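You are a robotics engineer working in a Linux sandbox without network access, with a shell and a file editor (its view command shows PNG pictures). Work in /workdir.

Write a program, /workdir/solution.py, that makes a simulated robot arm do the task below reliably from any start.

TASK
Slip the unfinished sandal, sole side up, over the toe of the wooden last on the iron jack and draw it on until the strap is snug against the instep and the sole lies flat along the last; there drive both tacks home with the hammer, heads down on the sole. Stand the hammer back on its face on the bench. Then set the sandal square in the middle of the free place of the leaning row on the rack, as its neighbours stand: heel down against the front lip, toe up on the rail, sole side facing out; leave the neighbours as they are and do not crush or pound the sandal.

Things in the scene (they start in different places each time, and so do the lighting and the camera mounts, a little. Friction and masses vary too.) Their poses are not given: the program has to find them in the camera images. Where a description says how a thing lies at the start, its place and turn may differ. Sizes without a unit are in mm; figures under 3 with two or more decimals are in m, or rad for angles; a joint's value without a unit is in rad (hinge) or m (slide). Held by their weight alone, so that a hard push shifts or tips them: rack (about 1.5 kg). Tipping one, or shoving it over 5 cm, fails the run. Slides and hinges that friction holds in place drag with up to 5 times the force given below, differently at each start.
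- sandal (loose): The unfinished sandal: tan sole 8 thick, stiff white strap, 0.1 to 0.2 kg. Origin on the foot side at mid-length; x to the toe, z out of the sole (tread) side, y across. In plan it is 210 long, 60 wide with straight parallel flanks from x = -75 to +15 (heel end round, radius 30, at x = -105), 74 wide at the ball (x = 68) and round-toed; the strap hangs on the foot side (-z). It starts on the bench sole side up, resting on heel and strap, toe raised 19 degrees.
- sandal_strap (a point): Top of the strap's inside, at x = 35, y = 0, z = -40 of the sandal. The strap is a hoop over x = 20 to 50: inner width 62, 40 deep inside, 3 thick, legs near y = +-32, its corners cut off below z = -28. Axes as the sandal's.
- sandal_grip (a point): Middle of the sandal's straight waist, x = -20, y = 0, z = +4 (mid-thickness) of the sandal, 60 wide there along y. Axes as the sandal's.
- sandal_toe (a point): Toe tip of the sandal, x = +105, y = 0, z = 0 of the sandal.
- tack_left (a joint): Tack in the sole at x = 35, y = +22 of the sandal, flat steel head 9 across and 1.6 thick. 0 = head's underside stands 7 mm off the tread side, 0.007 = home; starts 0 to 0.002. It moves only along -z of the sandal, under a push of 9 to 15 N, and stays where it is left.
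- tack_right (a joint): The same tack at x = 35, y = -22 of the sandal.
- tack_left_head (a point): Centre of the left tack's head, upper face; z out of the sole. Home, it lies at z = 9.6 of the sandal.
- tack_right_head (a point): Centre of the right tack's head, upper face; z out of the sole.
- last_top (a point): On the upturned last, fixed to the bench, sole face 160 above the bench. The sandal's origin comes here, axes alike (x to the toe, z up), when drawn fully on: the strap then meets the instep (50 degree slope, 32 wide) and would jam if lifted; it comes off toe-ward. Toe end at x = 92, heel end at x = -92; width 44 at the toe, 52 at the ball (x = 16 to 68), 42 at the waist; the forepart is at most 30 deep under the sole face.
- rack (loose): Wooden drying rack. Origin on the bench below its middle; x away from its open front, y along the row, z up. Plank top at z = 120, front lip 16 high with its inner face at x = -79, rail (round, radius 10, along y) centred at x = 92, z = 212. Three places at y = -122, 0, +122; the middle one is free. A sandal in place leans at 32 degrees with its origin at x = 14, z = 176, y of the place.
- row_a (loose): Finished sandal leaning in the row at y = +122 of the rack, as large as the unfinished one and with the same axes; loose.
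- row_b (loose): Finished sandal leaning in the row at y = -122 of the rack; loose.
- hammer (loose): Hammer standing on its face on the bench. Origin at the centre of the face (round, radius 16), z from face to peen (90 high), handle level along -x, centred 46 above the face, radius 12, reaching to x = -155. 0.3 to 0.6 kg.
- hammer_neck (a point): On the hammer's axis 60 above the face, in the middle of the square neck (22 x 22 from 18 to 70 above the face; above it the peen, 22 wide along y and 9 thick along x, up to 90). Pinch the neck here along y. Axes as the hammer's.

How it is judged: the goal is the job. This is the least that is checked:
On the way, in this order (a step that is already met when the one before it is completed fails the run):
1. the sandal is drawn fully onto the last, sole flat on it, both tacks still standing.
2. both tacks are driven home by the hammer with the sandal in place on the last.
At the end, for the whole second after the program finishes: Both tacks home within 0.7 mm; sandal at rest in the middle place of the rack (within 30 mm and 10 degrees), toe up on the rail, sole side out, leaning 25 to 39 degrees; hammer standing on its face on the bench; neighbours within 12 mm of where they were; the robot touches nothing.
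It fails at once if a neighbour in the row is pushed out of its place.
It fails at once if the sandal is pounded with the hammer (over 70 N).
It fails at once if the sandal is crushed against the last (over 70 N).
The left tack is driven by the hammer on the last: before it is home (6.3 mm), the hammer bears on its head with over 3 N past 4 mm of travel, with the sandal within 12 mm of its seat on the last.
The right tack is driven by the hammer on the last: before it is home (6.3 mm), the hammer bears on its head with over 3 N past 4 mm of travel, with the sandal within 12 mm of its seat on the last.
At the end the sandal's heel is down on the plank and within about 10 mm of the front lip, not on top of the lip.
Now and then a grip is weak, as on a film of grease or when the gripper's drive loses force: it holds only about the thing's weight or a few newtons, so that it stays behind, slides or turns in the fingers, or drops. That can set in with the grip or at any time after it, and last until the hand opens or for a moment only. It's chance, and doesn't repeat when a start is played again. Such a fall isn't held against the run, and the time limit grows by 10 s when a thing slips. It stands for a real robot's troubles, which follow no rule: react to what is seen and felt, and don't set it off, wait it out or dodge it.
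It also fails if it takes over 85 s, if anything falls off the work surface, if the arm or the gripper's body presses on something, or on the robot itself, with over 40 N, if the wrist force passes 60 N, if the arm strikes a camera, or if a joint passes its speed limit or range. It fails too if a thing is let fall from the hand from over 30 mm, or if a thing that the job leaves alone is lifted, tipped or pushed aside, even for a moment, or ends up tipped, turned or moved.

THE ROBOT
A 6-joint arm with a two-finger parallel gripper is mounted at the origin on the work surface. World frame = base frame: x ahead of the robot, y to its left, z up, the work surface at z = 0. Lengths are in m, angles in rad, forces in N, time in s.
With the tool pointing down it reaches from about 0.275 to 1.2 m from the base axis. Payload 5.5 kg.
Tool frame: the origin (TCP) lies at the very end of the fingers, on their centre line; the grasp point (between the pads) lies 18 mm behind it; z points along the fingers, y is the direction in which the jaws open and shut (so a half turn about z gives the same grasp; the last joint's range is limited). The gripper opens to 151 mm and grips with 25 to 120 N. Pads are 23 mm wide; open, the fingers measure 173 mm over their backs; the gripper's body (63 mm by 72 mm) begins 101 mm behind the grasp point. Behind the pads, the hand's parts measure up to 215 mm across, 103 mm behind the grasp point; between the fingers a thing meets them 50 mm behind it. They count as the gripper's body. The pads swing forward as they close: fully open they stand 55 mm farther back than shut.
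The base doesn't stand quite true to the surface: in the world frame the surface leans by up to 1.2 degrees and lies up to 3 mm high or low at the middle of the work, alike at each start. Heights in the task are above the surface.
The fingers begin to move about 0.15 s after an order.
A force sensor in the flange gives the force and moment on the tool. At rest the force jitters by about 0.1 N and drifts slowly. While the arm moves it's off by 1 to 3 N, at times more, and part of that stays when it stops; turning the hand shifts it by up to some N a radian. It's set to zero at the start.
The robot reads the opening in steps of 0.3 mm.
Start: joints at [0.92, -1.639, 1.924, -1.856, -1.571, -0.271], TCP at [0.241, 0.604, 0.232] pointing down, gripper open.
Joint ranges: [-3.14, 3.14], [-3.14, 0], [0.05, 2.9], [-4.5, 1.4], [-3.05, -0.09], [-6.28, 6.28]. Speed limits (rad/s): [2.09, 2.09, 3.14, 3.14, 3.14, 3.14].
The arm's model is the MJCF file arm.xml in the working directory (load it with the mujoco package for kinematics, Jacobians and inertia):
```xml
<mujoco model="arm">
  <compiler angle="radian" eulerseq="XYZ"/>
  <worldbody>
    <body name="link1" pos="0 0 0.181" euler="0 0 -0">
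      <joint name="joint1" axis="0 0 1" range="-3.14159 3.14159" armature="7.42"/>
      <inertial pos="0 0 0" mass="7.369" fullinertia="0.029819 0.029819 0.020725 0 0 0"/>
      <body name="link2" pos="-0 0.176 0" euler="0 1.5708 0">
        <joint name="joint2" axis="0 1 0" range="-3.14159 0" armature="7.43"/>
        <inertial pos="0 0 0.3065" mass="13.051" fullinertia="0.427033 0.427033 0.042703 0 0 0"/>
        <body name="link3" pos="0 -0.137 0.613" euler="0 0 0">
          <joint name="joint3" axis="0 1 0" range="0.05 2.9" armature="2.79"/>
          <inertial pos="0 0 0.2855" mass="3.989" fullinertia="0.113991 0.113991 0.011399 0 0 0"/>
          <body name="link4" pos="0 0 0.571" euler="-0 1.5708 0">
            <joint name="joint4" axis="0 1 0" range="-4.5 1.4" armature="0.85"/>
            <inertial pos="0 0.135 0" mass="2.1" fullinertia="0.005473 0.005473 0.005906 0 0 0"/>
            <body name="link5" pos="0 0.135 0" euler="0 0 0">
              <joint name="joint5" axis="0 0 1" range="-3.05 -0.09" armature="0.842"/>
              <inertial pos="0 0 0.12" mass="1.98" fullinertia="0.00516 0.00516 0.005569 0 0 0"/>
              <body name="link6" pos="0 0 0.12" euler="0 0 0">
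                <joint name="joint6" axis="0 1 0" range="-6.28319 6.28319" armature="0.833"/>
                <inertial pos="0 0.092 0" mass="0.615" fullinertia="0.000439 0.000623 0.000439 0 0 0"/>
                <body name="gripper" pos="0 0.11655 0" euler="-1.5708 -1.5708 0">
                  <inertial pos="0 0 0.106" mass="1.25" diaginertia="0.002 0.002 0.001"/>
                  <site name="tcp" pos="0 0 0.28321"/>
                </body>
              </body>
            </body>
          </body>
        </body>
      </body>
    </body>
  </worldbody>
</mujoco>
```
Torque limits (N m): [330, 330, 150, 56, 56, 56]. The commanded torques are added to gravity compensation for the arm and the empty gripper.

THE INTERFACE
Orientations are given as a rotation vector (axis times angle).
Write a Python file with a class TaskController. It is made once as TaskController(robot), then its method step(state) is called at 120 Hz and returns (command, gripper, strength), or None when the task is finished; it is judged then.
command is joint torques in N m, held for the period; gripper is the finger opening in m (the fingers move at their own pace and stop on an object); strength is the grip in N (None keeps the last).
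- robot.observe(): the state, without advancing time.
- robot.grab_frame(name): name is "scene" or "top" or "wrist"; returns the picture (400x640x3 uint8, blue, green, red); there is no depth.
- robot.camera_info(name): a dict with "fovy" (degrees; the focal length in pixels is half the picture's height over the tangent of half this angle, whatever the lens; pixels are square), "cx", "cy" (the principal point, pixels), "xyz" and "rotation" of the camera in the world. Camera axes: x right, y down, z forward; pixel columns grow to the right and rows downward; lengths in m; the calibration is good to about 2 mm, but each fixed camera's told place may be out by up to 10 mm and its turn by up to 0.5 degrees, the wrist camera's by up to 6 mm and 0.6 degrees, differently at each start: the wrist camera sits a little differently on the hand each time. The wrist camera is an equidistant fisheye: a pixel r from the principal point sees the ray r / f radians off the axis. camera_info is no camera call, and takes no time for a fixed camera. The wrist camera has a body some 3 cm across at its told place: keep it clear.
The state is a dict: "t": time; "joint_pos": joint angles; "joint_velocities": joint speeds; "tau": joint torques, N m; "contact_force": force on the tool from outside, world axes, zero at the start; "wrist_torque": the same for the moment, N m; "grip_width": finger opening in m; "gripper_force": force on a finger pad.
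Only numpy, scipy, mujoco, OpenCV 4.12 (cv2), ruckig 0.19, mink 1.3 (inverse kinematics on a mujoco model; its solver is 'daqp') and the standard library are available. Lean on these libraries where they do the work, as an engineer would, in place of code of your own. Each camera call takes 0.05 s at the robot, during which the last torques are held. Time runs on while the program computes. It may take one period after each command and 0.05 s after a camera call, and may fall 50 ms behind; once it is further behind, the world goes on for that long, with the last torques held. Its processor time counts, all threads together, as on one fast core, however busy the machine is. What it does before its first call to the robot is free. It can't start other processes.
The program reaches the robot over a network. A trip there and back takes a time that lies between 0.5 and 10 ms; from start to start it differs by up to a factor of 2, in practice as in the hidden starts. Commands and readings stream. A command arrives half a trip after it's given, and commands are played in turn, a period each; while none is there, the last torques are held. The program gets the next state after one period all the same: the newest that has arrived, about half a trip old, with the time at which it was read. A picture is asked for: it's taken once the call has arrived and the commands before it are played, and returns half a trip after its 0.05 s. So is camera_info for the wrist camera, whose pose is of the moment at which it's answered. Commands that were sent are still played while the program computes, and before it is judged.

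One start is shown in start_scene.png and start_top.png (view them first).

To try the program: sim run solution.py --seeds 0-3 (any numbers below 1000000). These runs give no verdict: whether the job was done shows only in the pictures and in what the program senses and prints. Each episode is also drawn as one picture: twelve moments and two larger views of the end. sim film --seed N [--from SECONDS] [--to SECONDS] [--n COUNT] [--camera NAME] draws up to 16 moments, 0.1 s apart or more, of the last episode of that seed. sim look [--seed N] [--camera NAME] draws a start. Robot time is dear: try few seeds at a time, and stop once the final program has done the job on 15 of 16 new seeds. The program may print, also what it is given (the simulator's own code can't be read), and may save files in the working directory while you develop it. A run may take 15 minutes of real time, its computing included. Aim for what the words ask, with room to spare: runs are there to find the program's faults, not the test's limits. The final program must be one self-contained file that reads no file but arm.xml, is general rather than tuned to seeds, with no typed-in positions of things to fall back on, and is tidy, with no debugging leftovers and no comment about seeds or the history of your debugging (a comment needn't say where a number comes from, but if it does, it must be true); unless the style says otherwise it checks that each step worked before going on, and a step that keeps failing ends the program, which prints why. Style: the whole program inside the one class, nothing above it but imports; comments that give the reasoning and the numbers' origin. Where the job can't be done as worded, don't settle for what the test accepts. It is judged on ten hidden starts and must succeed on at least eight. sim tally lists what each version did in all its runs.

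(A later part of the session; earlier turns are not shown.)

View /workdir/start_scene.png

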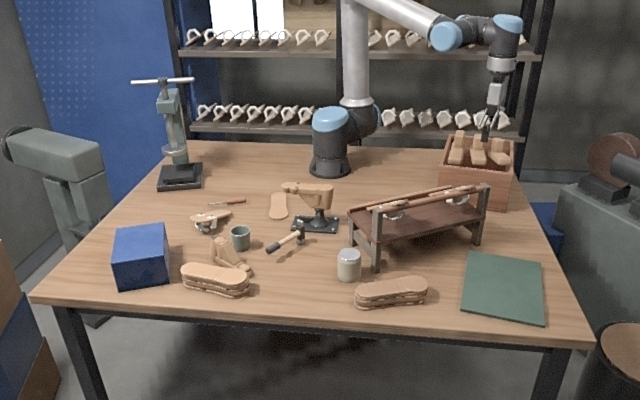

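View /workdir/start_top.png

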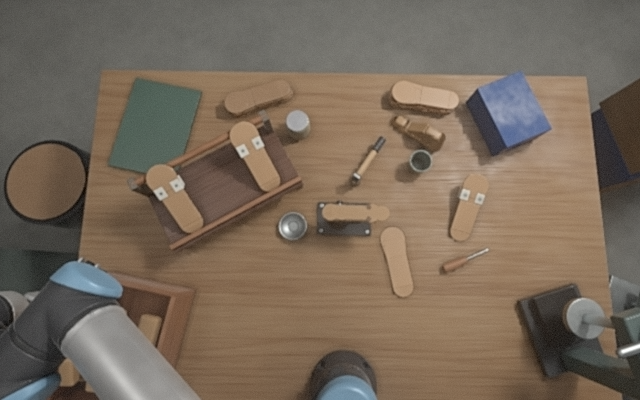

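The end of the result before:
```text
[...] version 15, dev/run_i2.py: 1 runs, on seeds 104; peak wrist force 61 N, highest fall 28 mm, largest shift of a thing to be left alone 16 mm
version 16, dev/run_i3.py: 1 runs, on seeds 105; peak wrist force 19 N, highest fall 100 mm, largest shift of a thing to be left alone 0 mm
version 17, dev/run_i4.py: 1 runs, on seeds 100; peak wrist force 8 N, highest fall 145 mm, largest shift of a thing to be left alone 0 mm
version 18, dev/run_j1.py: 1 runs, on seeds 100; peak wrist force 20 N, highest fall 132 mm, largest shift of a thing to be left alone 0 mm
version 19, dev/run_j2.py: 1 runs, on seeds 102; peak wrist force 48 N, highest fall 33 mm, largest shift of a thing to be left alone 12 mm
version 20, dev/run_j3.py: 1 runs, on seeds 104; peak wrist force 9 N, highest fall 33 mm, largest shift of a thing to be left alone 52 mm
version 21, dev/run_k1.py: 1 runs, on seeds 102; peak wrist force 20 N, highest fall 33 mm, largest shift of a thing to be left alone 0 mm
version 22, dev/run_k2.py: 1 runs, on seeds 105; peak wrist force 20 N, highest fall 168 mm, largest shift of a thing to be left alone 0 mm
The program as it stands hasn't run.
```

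```bash
cd /workdir && sed -n 328,630p solution.py
```

```bash
cd /workdir && sed -n 630,925p solution.py; awk 'length>130{print FILENAME": "FNR": "length}' solution.py
```

```text
        yield from self.move(self.raised(self.goal, at_least=front[2, 3]), front, lean(-.022, .062, 35), pace=.8)
        yield from self.check_sandal()
        # 3 degrees steeper than the row, so that the heel is down before the toe meets the rail.
        yield from self.move(lean(.004, .022, 35), lean(.006, .005, 35), pace=.7)
        # The sandal pivots in the pads under about 3 N, and the rack is light: both touches are
        # gentle, and both end 3 mm past where the pictures put the plank and the lip.
        yield from self.feel(-self.rack[:3, 2], .008, .01, 2.5)
        yield from self.move(self.raised(self.goal, .001))
        yield from self.feel(-self.rack[:3, 0], .009, .009, 2)
        heel = self.goal @ self.held @ self.pose((-.105, 0, -.001))
        yield from self.move(self.holding_at(heel @ self.pose(pitch=2.5) @ self.pose((.105, 0, 0))), pace=.6)
        yield from self.set_fingers(self.OPENINGS['sandal'])
        yield from self.move(self.goal @ self.pose((0, 0, -.05)))
        yield from self.find_sandal(self.rack @ self.in_row())

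    def recover(self, hammer_involved):
        """With an empty hand, rise clear and find again what was being handled."""
        lost = self.lost_at
        if lost is not None:   # it should lie about below where it left the fingers
            if hammer_involved:
                self.hammer = lost
            elif self.on_last(self.level_on(self.last, lost)) and lost[2, 3] > .15:
                self.sandal = self.level_on(self.last, lost)
            elif np.linalg.norm(lost[:2, 3] - self.sandal[:2, 3]) > .02:
                self.sandal = self.level_on(self.bench, lost, .034) @ self.pose(pitch=-19)
        yield from self.set_fingers(self.opening)
        yield from self.move(self.raised(self.goal, .04))
        if hammer_involved:
            yield from self.find_hammer(self.hammer)
        yield from self.find_sandal(self.sandal)

    # ------------------------------------------------------------------ taking and holding

    def holding_at(self, pose):
        """The hand's pose that puts the held thing at `pose`."""
        return pose @ inv(self.held)

    def over_last(self, x, z):
        return self.holding_at(self.last @ self.pose((x, 0, z)))

    def pinch(self, name, point, turn, lean):
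        """The hand in a thing's frame, with the grasp point (18 mm behind the fingertips) on `point`."""
        return self.pose(point, turn, lean, 180) @ self.pose((0, 0, .018 + self.setback(self.WIDTHS[name])))

    def hand_outline(self, opening):
        """Points on the hand, from the fingertips over the links (32 mm a side wider than the gap) to body, camera and wrist."""
        half, tip = opening / 2, -self.setback(opening)
        outline = ((.012, half + .011, tip), (.012, half + .011, tip - .02), (.012, half + .014, tip - .04),
                   (.02, half + .032, tip - .057), (.02, half + .032, tip - .075), (.022, half / 2 + .037, -.115),
                   (.032, .036, -.119), (.032, .042, -.15), (.1, .016, -.22), (.045, .045, -.28), (.06, .06, -.38))
        return np.array([[x * a, y * b, z] for x, y, z in outline for a in (-1, 0, 1) for b in (-1, 1)])

    def obstacles(self, for_hammer):
        """Upright prisms round the last, the pots and the rack: a segment in plan, a radius and two heights.

        For the hammer, the sandal on the last and the whole of the row are in the way too.
        """
        prisms = [(self.last, (-.07, 0), (.01, 0), .026, 0, .16), (self.last, (0, 0), (.068, 0), .026, .12, .16)]
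        prisms += [(pot, (0, 0), (.001, 0), .034, 0, .085) for pot in self.pots]
        prisms += [(self.rack, (-.09, y), (.1, y), .01, 0, .222) for y in (-.2, .2)]
        if for_hammer:
            prisms += [(self.rack, (x, -.16), (x, .16), .04, 0, top) for x, top in ((-.055, .17), (.01, .21), (.07, .245))]
            prisms += [(self.last, (-.075, 0), (.068, 0), .03, .155, .168), (self.last, (.035, 0), (.068, 0), .037, .115, .175)]
        return np.array([[*(pose @ [*a, 0, 1])[:2], *(pose @ [*b, 0, 1])[:2], *rest] for pose, a, b, *rest in prisms])

    def roomiest(self, options, points, obstacles):
        """Of (cost, path) options, the path on which `points` (hand frame) keep best 15 mm from the obstacles."""
        def clearances(path, points):
            places = np.vstack([np.linspace(a[:3, 3], b[:3, 3], 6) for a, b in itertools.pairwise(path)])
            swept = places[:, None, None] + (points @ path[0][:3, :3].T)[:, None]
            offset, span = swept[..., :2] - obstacles[:, :2], obstacles[:, 2:4] - obstacles[:, :2]
            part = np.clip(np.sum(offset * span, axis=-1) / np.sum(span * span, axis=-1), 0, 1)
            beside = np.linalg.norm(offset - part[..., None] * span, axis=-1) - obstacles[:, 4]
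            beyond = np.maximum(obstacles[:, 5] - swept[..., 2], swept[..., 2] - obstacles[:, 6])
            return np.maximum(beside, beyond).min(axis=(1, 2))

        best = np.inf
        for cost, path in sorted(options, key=lambda option: option[0]):
            if cost >= best:
                break
            room = clearances(path, points(path[-1]))
            cost += np.maximum(0, .015 - room).sum()
            if cost < best:
                best, chosen, least = cost, path, room.min()
            yield
        if least < -.008:
            raise RuntimeError('there is no room for the hand to grip')
        return chosen

    def take_sandal(self):
        """Grip the sandal's waist; unless it is on the last, lift it clear and make sure that it came along."""
        hand, normal = self.hand_outline(self.OPENINGS['sandal']), self.sandal[:3, 2]

        def path(x, lean, aside):
            grasp = self.sandal @ self.pinch('sandal', (x, 0, .004), 0, lean)
            # Where the sole is low over the bench, the fingers reach less far past it.
            tips = (inv(self.bench) @ grasp)[2] @ np.c_[hand[:6], np.ones(6)].T
            grasp = self.shifted(grasp, normal * np.clip(.01 - tips.min(), 0, .011))
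            near = self.shifted(grasp, .045 * normal)
            beside = self.shifted(near, aside * np.cross([0, 0, 1], self.sandal[:3, 0]))
            return self.raised(beside, at_least=self.CLEAR_OF_LAST - .02), beside, near, grasp

        def hand_and_sandal(grasp):
            return np.vstack([hand, self.outline('sandal', inv(grasp) @ self.sandal)[::4]])

        # As near the centre of mass (x = 8) as the strap allows, and square on, unless something is in the way.
        on_last = self.on_last(self.sandal)
        way = path(-.004, 0, 0)
        if not on_last:
            options = [(-.2 * x + 1e-4 * abs(lean) + .02 * abs(aside), path(x, lean, aside)) for x, lean, aside
                       in itertools.product((-.004, -.025, -.045), (0, 12, -15, 24), (0, .03, -.03, .07, -.07))]
            way = yield from self.roomiest(options, hand_and_sandal, self.obstacles(for_hammer=False))
        above, beside, near, grasp = way
        yield from self.set_fingers(self.OPENINGS['sandal'])
        yield from self.move(*way, pace=.85)
        yield from self.grip('sandal', self.sandal)
        if on_last:
            return
        # 22 mm up and a little toe-ward also clears the rack's lip (16 high).
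        yield from self.move(self.shifted(grasp, [*.003 * self.sandal[:2, 0], .022]), pace=.7)
        slip = yield from self.sandal_slip()
        if slip is None or slip[0] > .006 or slip[1] > 8 or not self.squeezing():
            yield from self.feel(np.array([0, 0, -1]), .022, .03, 12)
            yield from self.set_fingers(self.OPENINGS['sandal'])
            yield from self.move(near, beside, above)
            raise self.Mishap('the sandal slipped as it was lifted')
        yield from self.move(near, beside, above, pace=.8)

    def take_hammer(self):
        """Pinch the neck high enough to keep the pads off the handle, the hand leaning over the handle."""
        grasps = {lean: self.hammer @ self.pinch('hammer', (.001, 0, .064), 180, lean) for lean in (12, 22, 2, 32, -8)}
        options = [(1e-4 * abs(lean - 12), (self.raised(grasp, .09), self.raised(grasp, .045), grasp)) for lean, grasp in grasps.items()]
        hand = self.hand_outline(self.OPENINGS['hammer'])
        above, _, grasp = yield from self.roomiest(options, lambda _: hand, self.obstacles(for_hammer=True))
        yield from self.set_fingers(self.OPENINGS['hammer'])
        yield from self.move(above, grasp, pace=.8)
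        yield from self.grip('hammer', self.hammer)

    def squeezing(self):
        return self.state['gripper_force'] > .5 * self.strength

    def sandal_slip(self):
        """Measure the sandal's pose in the hand; returns how far it has slid and turned, or None if it cannot be seen."""
        shot = yield from self.look()
        pads = self.pose((0, 0, -.018 - self.setback(self.WIDTHS['sandal'])))
        best = self.thing('sandal', shot.hand @ self.held, [8, 2, 5, 2, 5, 1.5], [shot])
        self.fit([best])
        # Between flat pads it can only slide, and pivot about the line that joins them.
        for turn in (0, -10, -20, 10, -30):
            if best.share < (.95 if turn == 0 else .85):
                guess = shot.hand @ pads @ self.pose(pitch=turn) @ inv(pads) @ self.held
                other = yield from self.match(shot, best.name, guess, [8, 3, 8, 3, 8, 2], .024, 0)
                best = max(best, other, key=lambda thing: thing.share)
        if best.share < .6:
            return None
        before, self.held = self.held, inv(shot.hand) @ best.pose
        slide = np.linalg.norm((inv(before) @ pads - inv(self.held) @ pads)[:3, 3])
        return slide, self.tilt(inv(before) @ self.held)

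    def check_sandal(self):
        """A small slip is allowed for. After a large one the sandal is laid down, to be gripped afresh."""
        slip = yield from self.sandal_slip()
        if slip is None or slip[1] > 22:
            yield from self.lay_down_sandal('the sandal turned in the fingers')
        return slip

    def lay_down_sandal(self, why):
        """Lay the sandal where it was first found and give up the step."""
        grasp = self.holding_at(self.sandal_spot)
        toe_ward = np.r_[self.sandal_spot[:2, 0], 0] / np.linalg.norm(self.sandal_spot[:2, 0])
        # It may hang toe down by its 105 mm. Landing heel-ward drags the toe out ahead and levels it.
        slope = (np.array([0, 0, -.075]) - .03 * toe_ward) / np.hypot(.075, .03)
        start = self.shifted(grasp, -.08 * slope)
        clear = self.CLEAR_OF_RACK + (.06 if (inv(self.rack) @ self.goal)[1, 3] > -.2 else 0)
        yield from self.move(self.raised(self.goal, at_least=clear), self.raised(start, at_least=self.CLEAR_OF_RACK), start, pace=.8)
        yield from self.feel(slope, .08, .05, 15)
        yield from self.set_fingers(self.OPENINGS['sandal'])
        yield from self.move(self.goal @ self.pose((0, 0, -.045)))
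        self.sandal = self.sandal_spot
        raise self.Mishap(why)

    def hammer_slip(self):
        """How far the hammer's grip end has moved in the hand since it was pinched."""
        shot = yield from self.look()
        seen = self.thing('held hammer', shot.hand @ self.held, [6, 2, 6, 1, 1, 1.5], [shot])
        self.fit([seen], reaches=(5, 5, 4, 3, 2, 2, 2))
        shift = (inv(shot.hand @ self.held) @ seen.pose @ [-.12, 0, .046, 1])[:3] - [-.12, 0, .046]
        return np.hypot(shift[0], shift[2]) if seen.share > .5 else np.inf

    # ------------------------------------------------------------------ looking for things

    def viewpoint(self, target, yaw, pitch=0, roll=0, distance=.3):
        """The hand that shows `target` in the clear part of the wrist picture, with the fingertips above the last."""
        hand = self.pose((0, 0, 0), yaw, pitch, 180 + roll)
        ray = hand[:3, :3] @ [-.05, 0, 1]
        hand[:3, 3] = target[:3] - hand[:3, :3] @ self.mount[:3, 3] - distance * ray
        short = self.CLEAR_OF_LAST - .01 - self.setback(self.opening) - hand[2, 3]
        hand[:3, 3] += ray / ray[2] * max(short, 0)
        return hand

    def travel(self, target):
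        """Move the empty hand, over the last and, on a long way, over the rack."""
        distance = np.linalg.norm(target[:2, 3] - self.goal[:2, 3])
        past_rack = distance > .15 and any((inv(self.rack) @ p)[1, 3] > -.26 for p in (self.goal, target))
        height = self.CLEAR_OF_RACK if past_rack else min(self.CLEAR_OF_LAST, target[2, 3])
        yield from self.move(self.raised(self.goal, at_least=height), self.raised(target, at_least=height), target)

    def look_from_above(self):
        yield from self.travel(self.parked)
        return (yield from self.look('top'))

    def find_sandal(self, expected):
        """Look for the sandal where it should be; failing that, wherever the top camera shows it."""
        self.opening = self.OPENINGS['sandal']
        if (yield from self.sight_sandal(expected)):
            return
        top = yield from self.look_from_above()
        for y in (-.122, .122):
            self.blank(top, 'sandal', self.rack @ self.in_row(y))
        # Sole up on the bench, on the last, on the rack's plank, or leaning on the rail.
        finds = []
        for height, pitch in ((.034, -19), (.16, 0), (.154, -19), (.176, -32)):
            finds.append((yield from self.search_bench(top, 'sandal', height, pitch)))
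        for pose, score in sorted(finds, key=lambda find: -find[1])[:2]:
            if score > .55 and (yield from self.sight_sandal(pose)):
                return
        raise RuntimeError('the sandal is nowhere to be seen sole side up')

    def sight_sandal(self, guess, again=True):
        pitch = np.clip(-np.degrees(np.arcsin(guess[2, 0])), -28, 10)
        yield from self.travel(self.viewpoint(guess @ [.005, 0, 0, 1], self.heading(guess), pitch))
        shot = yield from self.look()
        best = yield from self.match(shot, 'sandal', guess, [10, 10, 4, 2, 3, 5], .02)
        if best.share < .85:
            # After a slip or a fall it may lie further off, and tipped, or rolled onto a corner of its strap.
            rough, _ = yield from self.search(shot, 'sandal', guess, (.12, .12), .004, range(-48, 49, 4))
            for pitch, roll in ((0, 0), (0, 28), (0, -28), (14, 0), (-14, 0)):
                other = yield from self.match(shot, 'sandal', rough @ self.pose(pitch=pitch, roll=roll), [10, 10, 15, 10, 10, 5], .016)
                best = max(best, other, key=lambda thing: thing.share)
            if best.share > .45 and again:   # a look from squarely above it settles the matter
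                return (yield from self.sight_sandal(best.pose, again=False))
        if best.share > .7:
            self.sandal = best.pose
        return best.share > .7

    def find_hammer(self, expected):
        """Look for the hammer where it should be; failing that, wherever the top camera shows it."""
        self.opening = self.OPENINGS['hammer']
        if (yield from self.sight_hammer(expected)):
            return
        top = yield from self.look_from_above()
        pose, score = yield from self.search_bench(top, 'hammer', 0)
        if score < .55 or not (yield from self.sight_hammer(pose)):
            raise RuntimeError('the hammer is nowhere to be seen on the bench')

    def sight_hammer(self, guess):
        upright = self.level_on(self.bench, guess)
        yield from self.travel(self.viewpoint(upright @ [-.06, 0, .06, 1], self.heading(upright) + 180))
        shot = yield from self.look()
        seen = yield from self.match(shot, 'hammer', upright, [10, 10, 1, .3, .3, 5], .026)
        merit, pose = seen.share + 2 * seen.score + .1, seen.pose
        if min(seen.share, seen.score) < .8:
            # It may rest on the rim of its face and the butt of its handle, 13 degrees over, or lie on
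            # either side. The handle fits all of these; the search's score tells their heads apart.
            rests = [('hammer', upright @ self.pose((-.016, 0, 0), pitch=-13) @ self.pose((.016, 0, 0)), np.eye(4))]
            rests += [(name, upright, self.pose((0, 0, .013), roll=roll) @ self.pose((0, 0, -.046)))
                      for name, roll in (('hammer fallen left', -90), ('hammer fallen right', 90))]
            for name, start, hammer_in_model in rests:
                other = yield from self.match(shot, name, start, seen.spread, .05, 20)
                if other.share + 2 * other.score > merit:
                    seen, merit, pose = other, other.share + 2 * other.score, other.pose @ hammer_in_model
        found = min(seen.share, seen.score) > .55
        if found:
            self.hammer = pose
        return found

    # ------------------------------------------------------------------ arm

    PERIOD = 1 / 120
    SPEED_LIMITS = np.array([2.09, 2.09, 3.14, 3.14, 3.14, 3.14])
    TORQUE_LIMITS = np.array([330, 330, 150, 56, 56, 56])
    BANDWIDTH = 25   # rad/s; well below what a round trip of up to 10 ms plus a period allows

    def hand_at(self, joints):
        self.data.qpos[:] = joints
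        mujoco.mj_kinematics(self.model, self.data)
        hand = np.eye(4)
        hand[:3, :3], hand[:3, 3] = self.data.site_xmat[0].reshape(3, 3), self.data.site_xpos[0]
        return hand

    @property
    def hand(self):
        return self.hand_at(self.state['joint_pos'])

    def joints_for(self, hand, joints):
        """Newton steps from nearby joints, which keeps the arm on its branch."""
        jacobian = np.zeros((6, 6))
        for _ in range(2):
            error = self.gap(self.hand_at(joints), hand)
            mujoco.mj_comPos(self.model, self.data)
            mujoco.mj_jacSite(self.model, self.data, jacobian[:3], jacobian[3:], 0)
            joints = joints + np.linalg.solve(jacobian, error)
        return joints
```

```text
        return joints

    def servo(self):
        """Computed-torque tracking of self.goal. The integral takes up the load and the model's errors."""
        joints = self.joints_for(self.goal, self.joints)
        speeds = (joints - self.joints) / self.PERIOD
        error = self.joints - self.state['joint_pos']
        acceleration = ((speeds - self.speeds) / self.PERIOD + self.BANDWIDTH ** 2 * error
                        + 1.6 * self.BANDWIDTH * (self.speeds - self.state['joint_velocities']))
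        self.joints, self.speeds = joints, speeds
        self.data.qpos[:], self.data.qvel[:] = self.state['joint_pos'], speeds
        self.data.qacc[:] = acceleration
        mujoco.mj_inverse(self.model, self.data)   # without gravity: the robot adds that itself
        torque = self.data.qfrc_inverse + self.integral
        push = np.zeros(6)
        mujoco.mj_mulM(self.model, self.data, push, error)
        self.integral += .2 * self.BANDWIDTH ** 3 * push * self.PERIOD
        self.steady += .12 * (torque - self.steady)
        return np.clip(self.steady if self.coasting else torque, -self.TORQUE_LIMITS, self.TORQUE_LIMITS)

    def wait(self, seconds):
        for _ in range(round(seconds / self.PERIOD)):
            yield

    def duration(self, start, end, joints, pace):
        """Time for one minimum-jerk leg (peak speed 1.875, peak acceleration 5.77 times the mean), and its end joints."""
        step = self.gap(start, end)
        distance, angle = np.linalg.norm(step[:3]), np.linalg.norm(step[3:])
        seconds = max(.25, distance / .4, angle / 1.2, np.sqrt(5.77 * distance / 2.5), np.sqrt(5.77 * angle / 8)) / pace
        for part in np.arange(1, 9) / 8:
            previous, joints = joints, self.joints_for(self.nudged(start, part * step), joints)
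            seconds = max(seconds, 1.875 * 8 * np.max(abs(joints - previous) / (.7 * self.SPEED_LIMITS)))
            if np.any(joints < self.model.jnt_range[:, 0] + .05) or np.any(joints > self.model.jnt_range[:, 1] - .05):
                raise RuntimeError('a move would leave the joint ranges')
        return seconds, joints

    def watch_load(self):
        """Fingers that run shut have lost their load: note where, and open before they seize the last instead."""
        if self.load and self.lost_at is None and self.state['grip_width'] < max(self.WIDTHS[self.load] - .008, .002):
            self.lost_at = self.hand @ self.held
            self.opening, self.strength = self.OPENINGS[self.load], 25

    def insist_on_load(self):
        if self.lost_at is not None:
            raise self.Mishap(f'the {self.load} is out of the fingers')

    def move(self, *waypoints, pace=1.0):
        """Straight legs through the waypoints, overlapped a little so that the hand does not stop at corners.

        If the load is lost on the way, the hand brakes along the path.
        """
        self.insist_on_load()
        start, joints, legs, end, before = self.goal, self.joints, [], 0, 0
        for a, b in zip((start, *waypoints), waypoints):
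            if np.allclose(a, b, atol=1e-5):
                continue
            seconds, joints = self.duration(a, b, joints, pace)
            begin = end - .35 * min(seconds, before)
            legs.append((begin, seconds, self.gap(a, b)))
            end, before = begin + seconds, seconds
        now, rate = 0, 1
        while now < end and rate > 0:
            if self.lost_at is not None:
                rate -= self.PERIOD / .3
            now += rate * self.PERIOD
            self.goal = start
            for begin, seconds, step in legs:
                u = min(max((now - begin) / seconds, 0), 1)
                self.goal = self.nudged(self.goal, step * u ** 3 * (10 - 15 * u + 6 * u * u))
            yield
        self.insist_on_load()

    def feel(self, direction, distance, speed, force, give=0):
        """Creep along a direction until that is resisted with `force`; returns whether it was.

        The sensor's bias wanders by many newtons as the hand turns, so it is zeroed here, at rest.
        With `give`, the hand yields up to that far to side forces above the sensor's 3 N of error.
        """
        yield from self.wait(.08)
        readings = []
        for _ in range(12):
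            readings.append(self.state['contact_force'])
            yield
        bias, integral = np.mean(readings, axis=0), self.integral.copy()
        start, aside, travelled, pace = self.goal, np.zeros(3), 0, 0
        while travelled < distance:
            readings.append(self.state['contact_force'])
            felt = np.mean(readings[-5:], axis=0) - bias
            if -felt @ direction > force:
                # Stay where the hand is, not where it was sent, so that the push ends here.
                self.joints, self.speeds = self.state['joint_pos'].copy(), np.zeros(6)
                self.goal, self.integral = self.hand, integral
                return True
            self.insist_on_load()
            side = felt - (felt @ direction) * direction
            aside = np.clip(aside + .001 * self.PERIOD * side * max(0, 1 - 3 / (np.linalg.norm(side) + 1e-9)), -give, give)
            ramp = speed / .12
            pace = min(speed, pace + ramp * self.PERIOD, np.sqrt(2 * ramp * (distance - travelled)))
            travelled += pace * self.PERIOD
            self.goal = self.shifted(start, direction * travelled + aside)
            yield
        return False

    def set_fingers(self, opening):
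        self.opening, self.load, self.lost_at = opening, None, None
        deadline = self.state['t'] + 1.5
        while abs(self.state['grip_width'] - opening) > .002:
            if self.state['t'] > deadline:
                raise RuntimeError('the fingers do not move')
            yield

    def grip(self, name, pose):
        """Close on a thing that lies at `pose`.

        The pads swing forward as they squeeze and would thump the thing on its support, so they land
        softly, and the force is then raised by degrees while the hand backs off by their 0.6 mm of swing.
        """
        self.opening, self.strength = 0, 25
        yield from self.wait(.2)
        widths = []
        while len(widths) < 10 or widths[-10] - widths[-1] > .0004:
            widths.append(self.state['grip_width'])
            yield
        start = self.goal
        for part in np.linspace(0, 1, 24):
            self.strength = 25 + part * (self.STRENGTHS[name] - 25)
            self.goal = self.shifted(start, -.0006 * part * start[:3, 2])
            yield
        yield from self.wait(.1)
        if abs(self.state['grip_width'] - self.WIDTHS[name]) > .006:
            yield from self.set_fingers(self.OPENINGS[name])
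            raise self.Mishap(f'the fingers missed the {name}')
        self.load, self.held = name, inv(self.hand) @ pose

    def look(self, camera='wrist'):
        """Take a picture at rest. The torque held meanwhile is the recent mean, free of servo noise."""
        yield from self.wait(.2)
        self.coasting = True
        yield
        self.coasting = False
        hand, opening = self.hand, self.state['grip_width']
        picture = self.robot.grab_frame(camera)
        self.state = self.robot.observe()
        return self.make_shot(picture, self.cameras[camera], hand if camera == 'wrist' else None, opening)

    # ------------------------------------------------------------------ geometry

    @staticmethod
    def pose(xyz=(0, 0, 0), yaw=0, pitch=0, roll=0):
        """4x4 pose from a place in m and turns in degrees (a negative pitch raises +x)."""
        pose = np.eye(4)
        pose[:3, :3] = Rotation.from_euler('ZYX', [yaw, pitch, roll], degrees=True).as_matrix()
        pose[:3, 3] = xyz
        return pose

    @staticmethod
    def nudged(pose, step):
        """The pose shifted by step[:3] and turned about its own origin by step[3:], in the parent's axes."""
        moved = pose.copy()
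        moved[:3, 3] += step[:3]
        moved[:3, :3] = Rotation.from_rotvec(step[3:]).as_matrix() @ pose[:3, :3]
        return moved

    @staticmethod
    def gap(start, end):
        """The step that nudges start into end."""
        turn = Rotation.from_matrix(end[:3, :3] @ start[:3, :3].T).as_rotvec()
        return np.concatenate([end[:3, 3] - start[:3, 3], turn])

    @staticmethod
    def heading(pose):
        """Direction of the pose's x axis in plan, degrees."""
        return np.degrees(np.arctan2(pose[1, 0], pose[0, 0]))

    @staticmethod
    def tilt(pose):
        """Angle between the pose's z axis and its parent's, degrees."""
        return np.degrees(np.arccos(min(pose[2, 2], 1)))

    @staticmethod
    def shifted(pose, shift):
        pose = pose.copy()
        pose[:3, 3] += shift
        return pose

    @staticmethod
    def raised(pose, height=0, at_least=-np.inf):
        pose = pose.copy()
        pose[2, 3] = max(pose[2, 3] + height, at_least)
        return pose

    def level_on(self, base, pose, height=0):
        """The pose with its place and heading kept, but level with `base` and `height` above it."""
        local = inv(base) @ pose
        return base @ self.pose((*local[:2, 3], height), self.heading(local))

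    def in_row(self, y=0):
        """A sandal in its place, in the rack's frame."""
        return self.pose((.014, y, .176), pitch=-32)

    # ------------------------------------------------------------------ edge models

    def build_models(self):
        """Each thing as points on its visible edges, written in mm.

        A row holds: place (3), direction of the edge with the inside on its left (3), radius (of a
        round bar, whose outline depends on the view), whether the inside is brighter and greyer
        than the outside (+1, -1, or 0 for either), and half the height of a side face (3), whose
        upper or lower edge makes the outline. Sizes that the task does not give (tabs, bevels,
        studs, jack plate, hammer grip, lip, pots) were measured in camera pictures.
        """
        def line(a, b, bright, grey=0, radius=0, pitch=6):
            a, b = np.array(a, float), np.array(b, float)
            length = np.linalg.norm(b - a)
            count = max(2, round(length / pitch))
            return [[*(a + (b - a) * (i + .5) / count), *(b - a) / length, radius, bright, grey]
                    for i in range(count)]

        def arc(x, y, z, r, start, end, bright, grey=0, pitch=6, radius=0):
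            count = round(np.radians(end - start) * r / pitch)
            angles = np.radians(start + (end - start) * (np.arange(count) + .5) / count)
            return [[x + r * np.cos(a), y + r * np.sin(a), z, -np.sin(a), np.cos(a), 0, radius, bright, grey]
                    for a in angles]

        def rectangle(x0, x1, y0, y1, z, bright, grey, pitch=6, inset=2):
            return (line((x0 + inset, y0, z), (x1 - inset, y0, z), bright, grey, 0, pitch)
                    + line((x1, y0 + inset, z), (x1, y1 - inset, z), bright, grey, 0, pitch)
                    + line((x1 - inset, y1, z), (x0 + inset, y1, z), bright, grey, 0, pitch)
                    + line((x0, y1 - inset, z), (x0, y0 + inset, z), bright, grey, 0, pitch))

        def flanks(x0, x1, y, z, bright, grey=0, radius=0, pitch=6):
            return (line((x0, -y, z), (x1, -y, z), bright, grey, radius, pitch)
                    + line((x1, y, z), (x0, y, z), bright, grey, radius, pitch))

        def handle(z):
            return (flanks(-152, -110, 0, z, -1, 1, 11.8, 4) + flanks(-100, -20, 0, z, 1, 0, 7.8, 12)
                    + line((-105, -6, z + 9), (-105, 6, z + 9), -1, 1, pitch=2)
                    + line((-156, 7, z + 4), (-156, -7, z + 4), -1, 1, pitch=3))

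        def fallen_hammer(side):
            """On its side, peen towards side * y; origin on the bench below the joint of handle and head."""
            half = [(0, -46, 16), (15, -46, 16), (11, -28, 22), (11, 24, 23), (4, 24, 23), (4, 44, 22), (0, 44, 22)]
            corners = [(x, side * y, z) for x, y, z in half + [(-x, y, z) for x, y, z in half[-2::-1]]][::side]
            head = [p for a, b in itertools.pairwise(corners) for p in line(a, b, 0, 1, pitch=3)]
            return in_metres(handle(12) + [p for p in head if p[0] > 0 or abs(p[1]) > 12])

        def in_metres(rows, side=0):
            return np.array([[*row, 0, 0, side / 2] for row in rows]) / [1e3, 1e3, 1e3, 1, 1, 1, 1e3, 1, 1, 1e3, 1e3, 1e3]

        def placed(edges, pose):
            turn = pose[:3, :3].T
            return np.c_[edges[:, :3] @ turn + pose[:3, 3], edges[:, 3:6] @ turn, edges[:, 6:9], edges[:, 9:] @ turn]

        # Glare can make the bench brighter than the sole, so wooden and leather outlines take either sign.
        # The sole's rim is a 5 mm side face between bevels of 1.5 mm.
        sole = in_metres(arc(-75, 0, 4, 28.5, 90, 270, 0, 0, 8, 1.5) + flanks(-75, 15, 28.5, 4, 0, 0, 1.5, 8)
                         + arc(68, 0, 4, 35.5, -100, 100, 0, 0, 6, 1.5), side=5)
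        tabs = in_metres(rectangle(20, 50, 11, 34.3, 8.3, 1, 1, 4) + rectangle(20, 50, -34.3, -11, 8.3, 1, 1, 4))
        sandal = np.vstack([sole, tabs])
        last = in_metres(
            arc(35, 16, 0, 7, 0, 360, -1, 0, 3) + arc(35, -16, 0, 7, 0, 360, -1, 0, 3)
            + arc(-68, 0, 0, 22, 75, 285, 0, 0, 3) + arc(69.5, 0, 0, 20, -100, 100, 0, 0, 3)
            + arc(42, 0, 0, 24, 50, 85, 0, 0, 3) + arc(42, 0, 0, 24, 275, 310, 0, 0, 3)
            + rectangle(-109, 59, -51, 51, -156.5, -1, 1, 9)
            + [p for x in (-94.5, 44.5) for y in (-38.4, 38.4) for p in arc(x, y, -141.5, 5.8, 0, 360, 1)])
        hammer = in_metres(handle(46) + rectangle(-3.5, 3.5, -10.2, 10.2, 90, 0, 1, 3, 1))
        # In the hand the head and the butt are hidden; the light rings on the grip give the distance instead.
        rings = in_metres([p for x in range(-111, -148, -9) for side in (-1, 1)
                           for p in line((x + 1.4 * side, -4 * side, 57.5), (x + 1.4 * side, 4 * side, 57.5), 1, pitch=2)])
        rack = in_metres(
            line((-79, -80, 136), (-79, 80, 136), 1, pitch=8) + line((-92, 190, 136), (-92, -190, 136), 0, pitch=16)
            + line((92, 75, 212), (92, -75, 212), 0, 0, 10, 10) + line((92, -75, 212), (92, 75, 212), 0, 0, 10, 10))
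        row = [placed(sandal, self.in_row(y)) for y in (-.122, .122)]
        return {'sandal': sandal, 'last': last, 'hammer': hammer,
                'held hammer': np.vstack([hammer[hammer[:, 0] < -.015], rings]),
                'hammer fallen left': fallen_hammer(1), 'hammer fallen right': fallen_hammer(-1),
                'rack': rack, 'row': np.vstack([rack, *row]), 'pot': in_metres(arc(0, 0, 78, 31, 0, 360, 0, 1))}

    # ------------------------------------------------------------------ vision

    BLOOM = .25  # pixels by which bright areas spread into dark ones (measured)

    def make_shot(self, picture, info, hand=None, opening=0):
        """A picture as brightness and greyness maps, with its lens. Wrist shots carry the hand's pose."""
        colour = cv2.GaussianBlur(picture.astype(np.float32), (0, 0), .7)
        total = colour[..., 0] + colour[..., 1] + colour[..., 2]
        maps = cv2.merge([total / np.median(total[::8, ::8]), (colour[..., 0] - colour[..., 2]) / (total + 30)])
        shot = SimpleNamespace(maps=maps, hand=hand, fixed=self.camera_pose(info), centre=np.array([info['cx'], info['cy']]),
                               focal=len(picture) / 2 / np.tan(np.radians(info['fovy']) / 2))
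        if hand is not None:
            # The hand fills the picture below the fingertips, but for the gap between the pads.
            tips = np.array([[.0115, side * opening / 2, -self.setback(opening)] for side in (-1, 1)])
            (left, row), (right, _) = self.project(shot, tips @ hand[:3, :3].T + hand[:3, 3])
            row, left, right = int(row) - 4, int(left) + 12, int(right) - 12
            maps[row:, :left] = maps[row:, right:] = maps[row + 46:] = np.nan
        return shot
solution.py: 290: 131
solution.py: 459: 137
solution.py: 502: 133
solution.py: 565: 135
```

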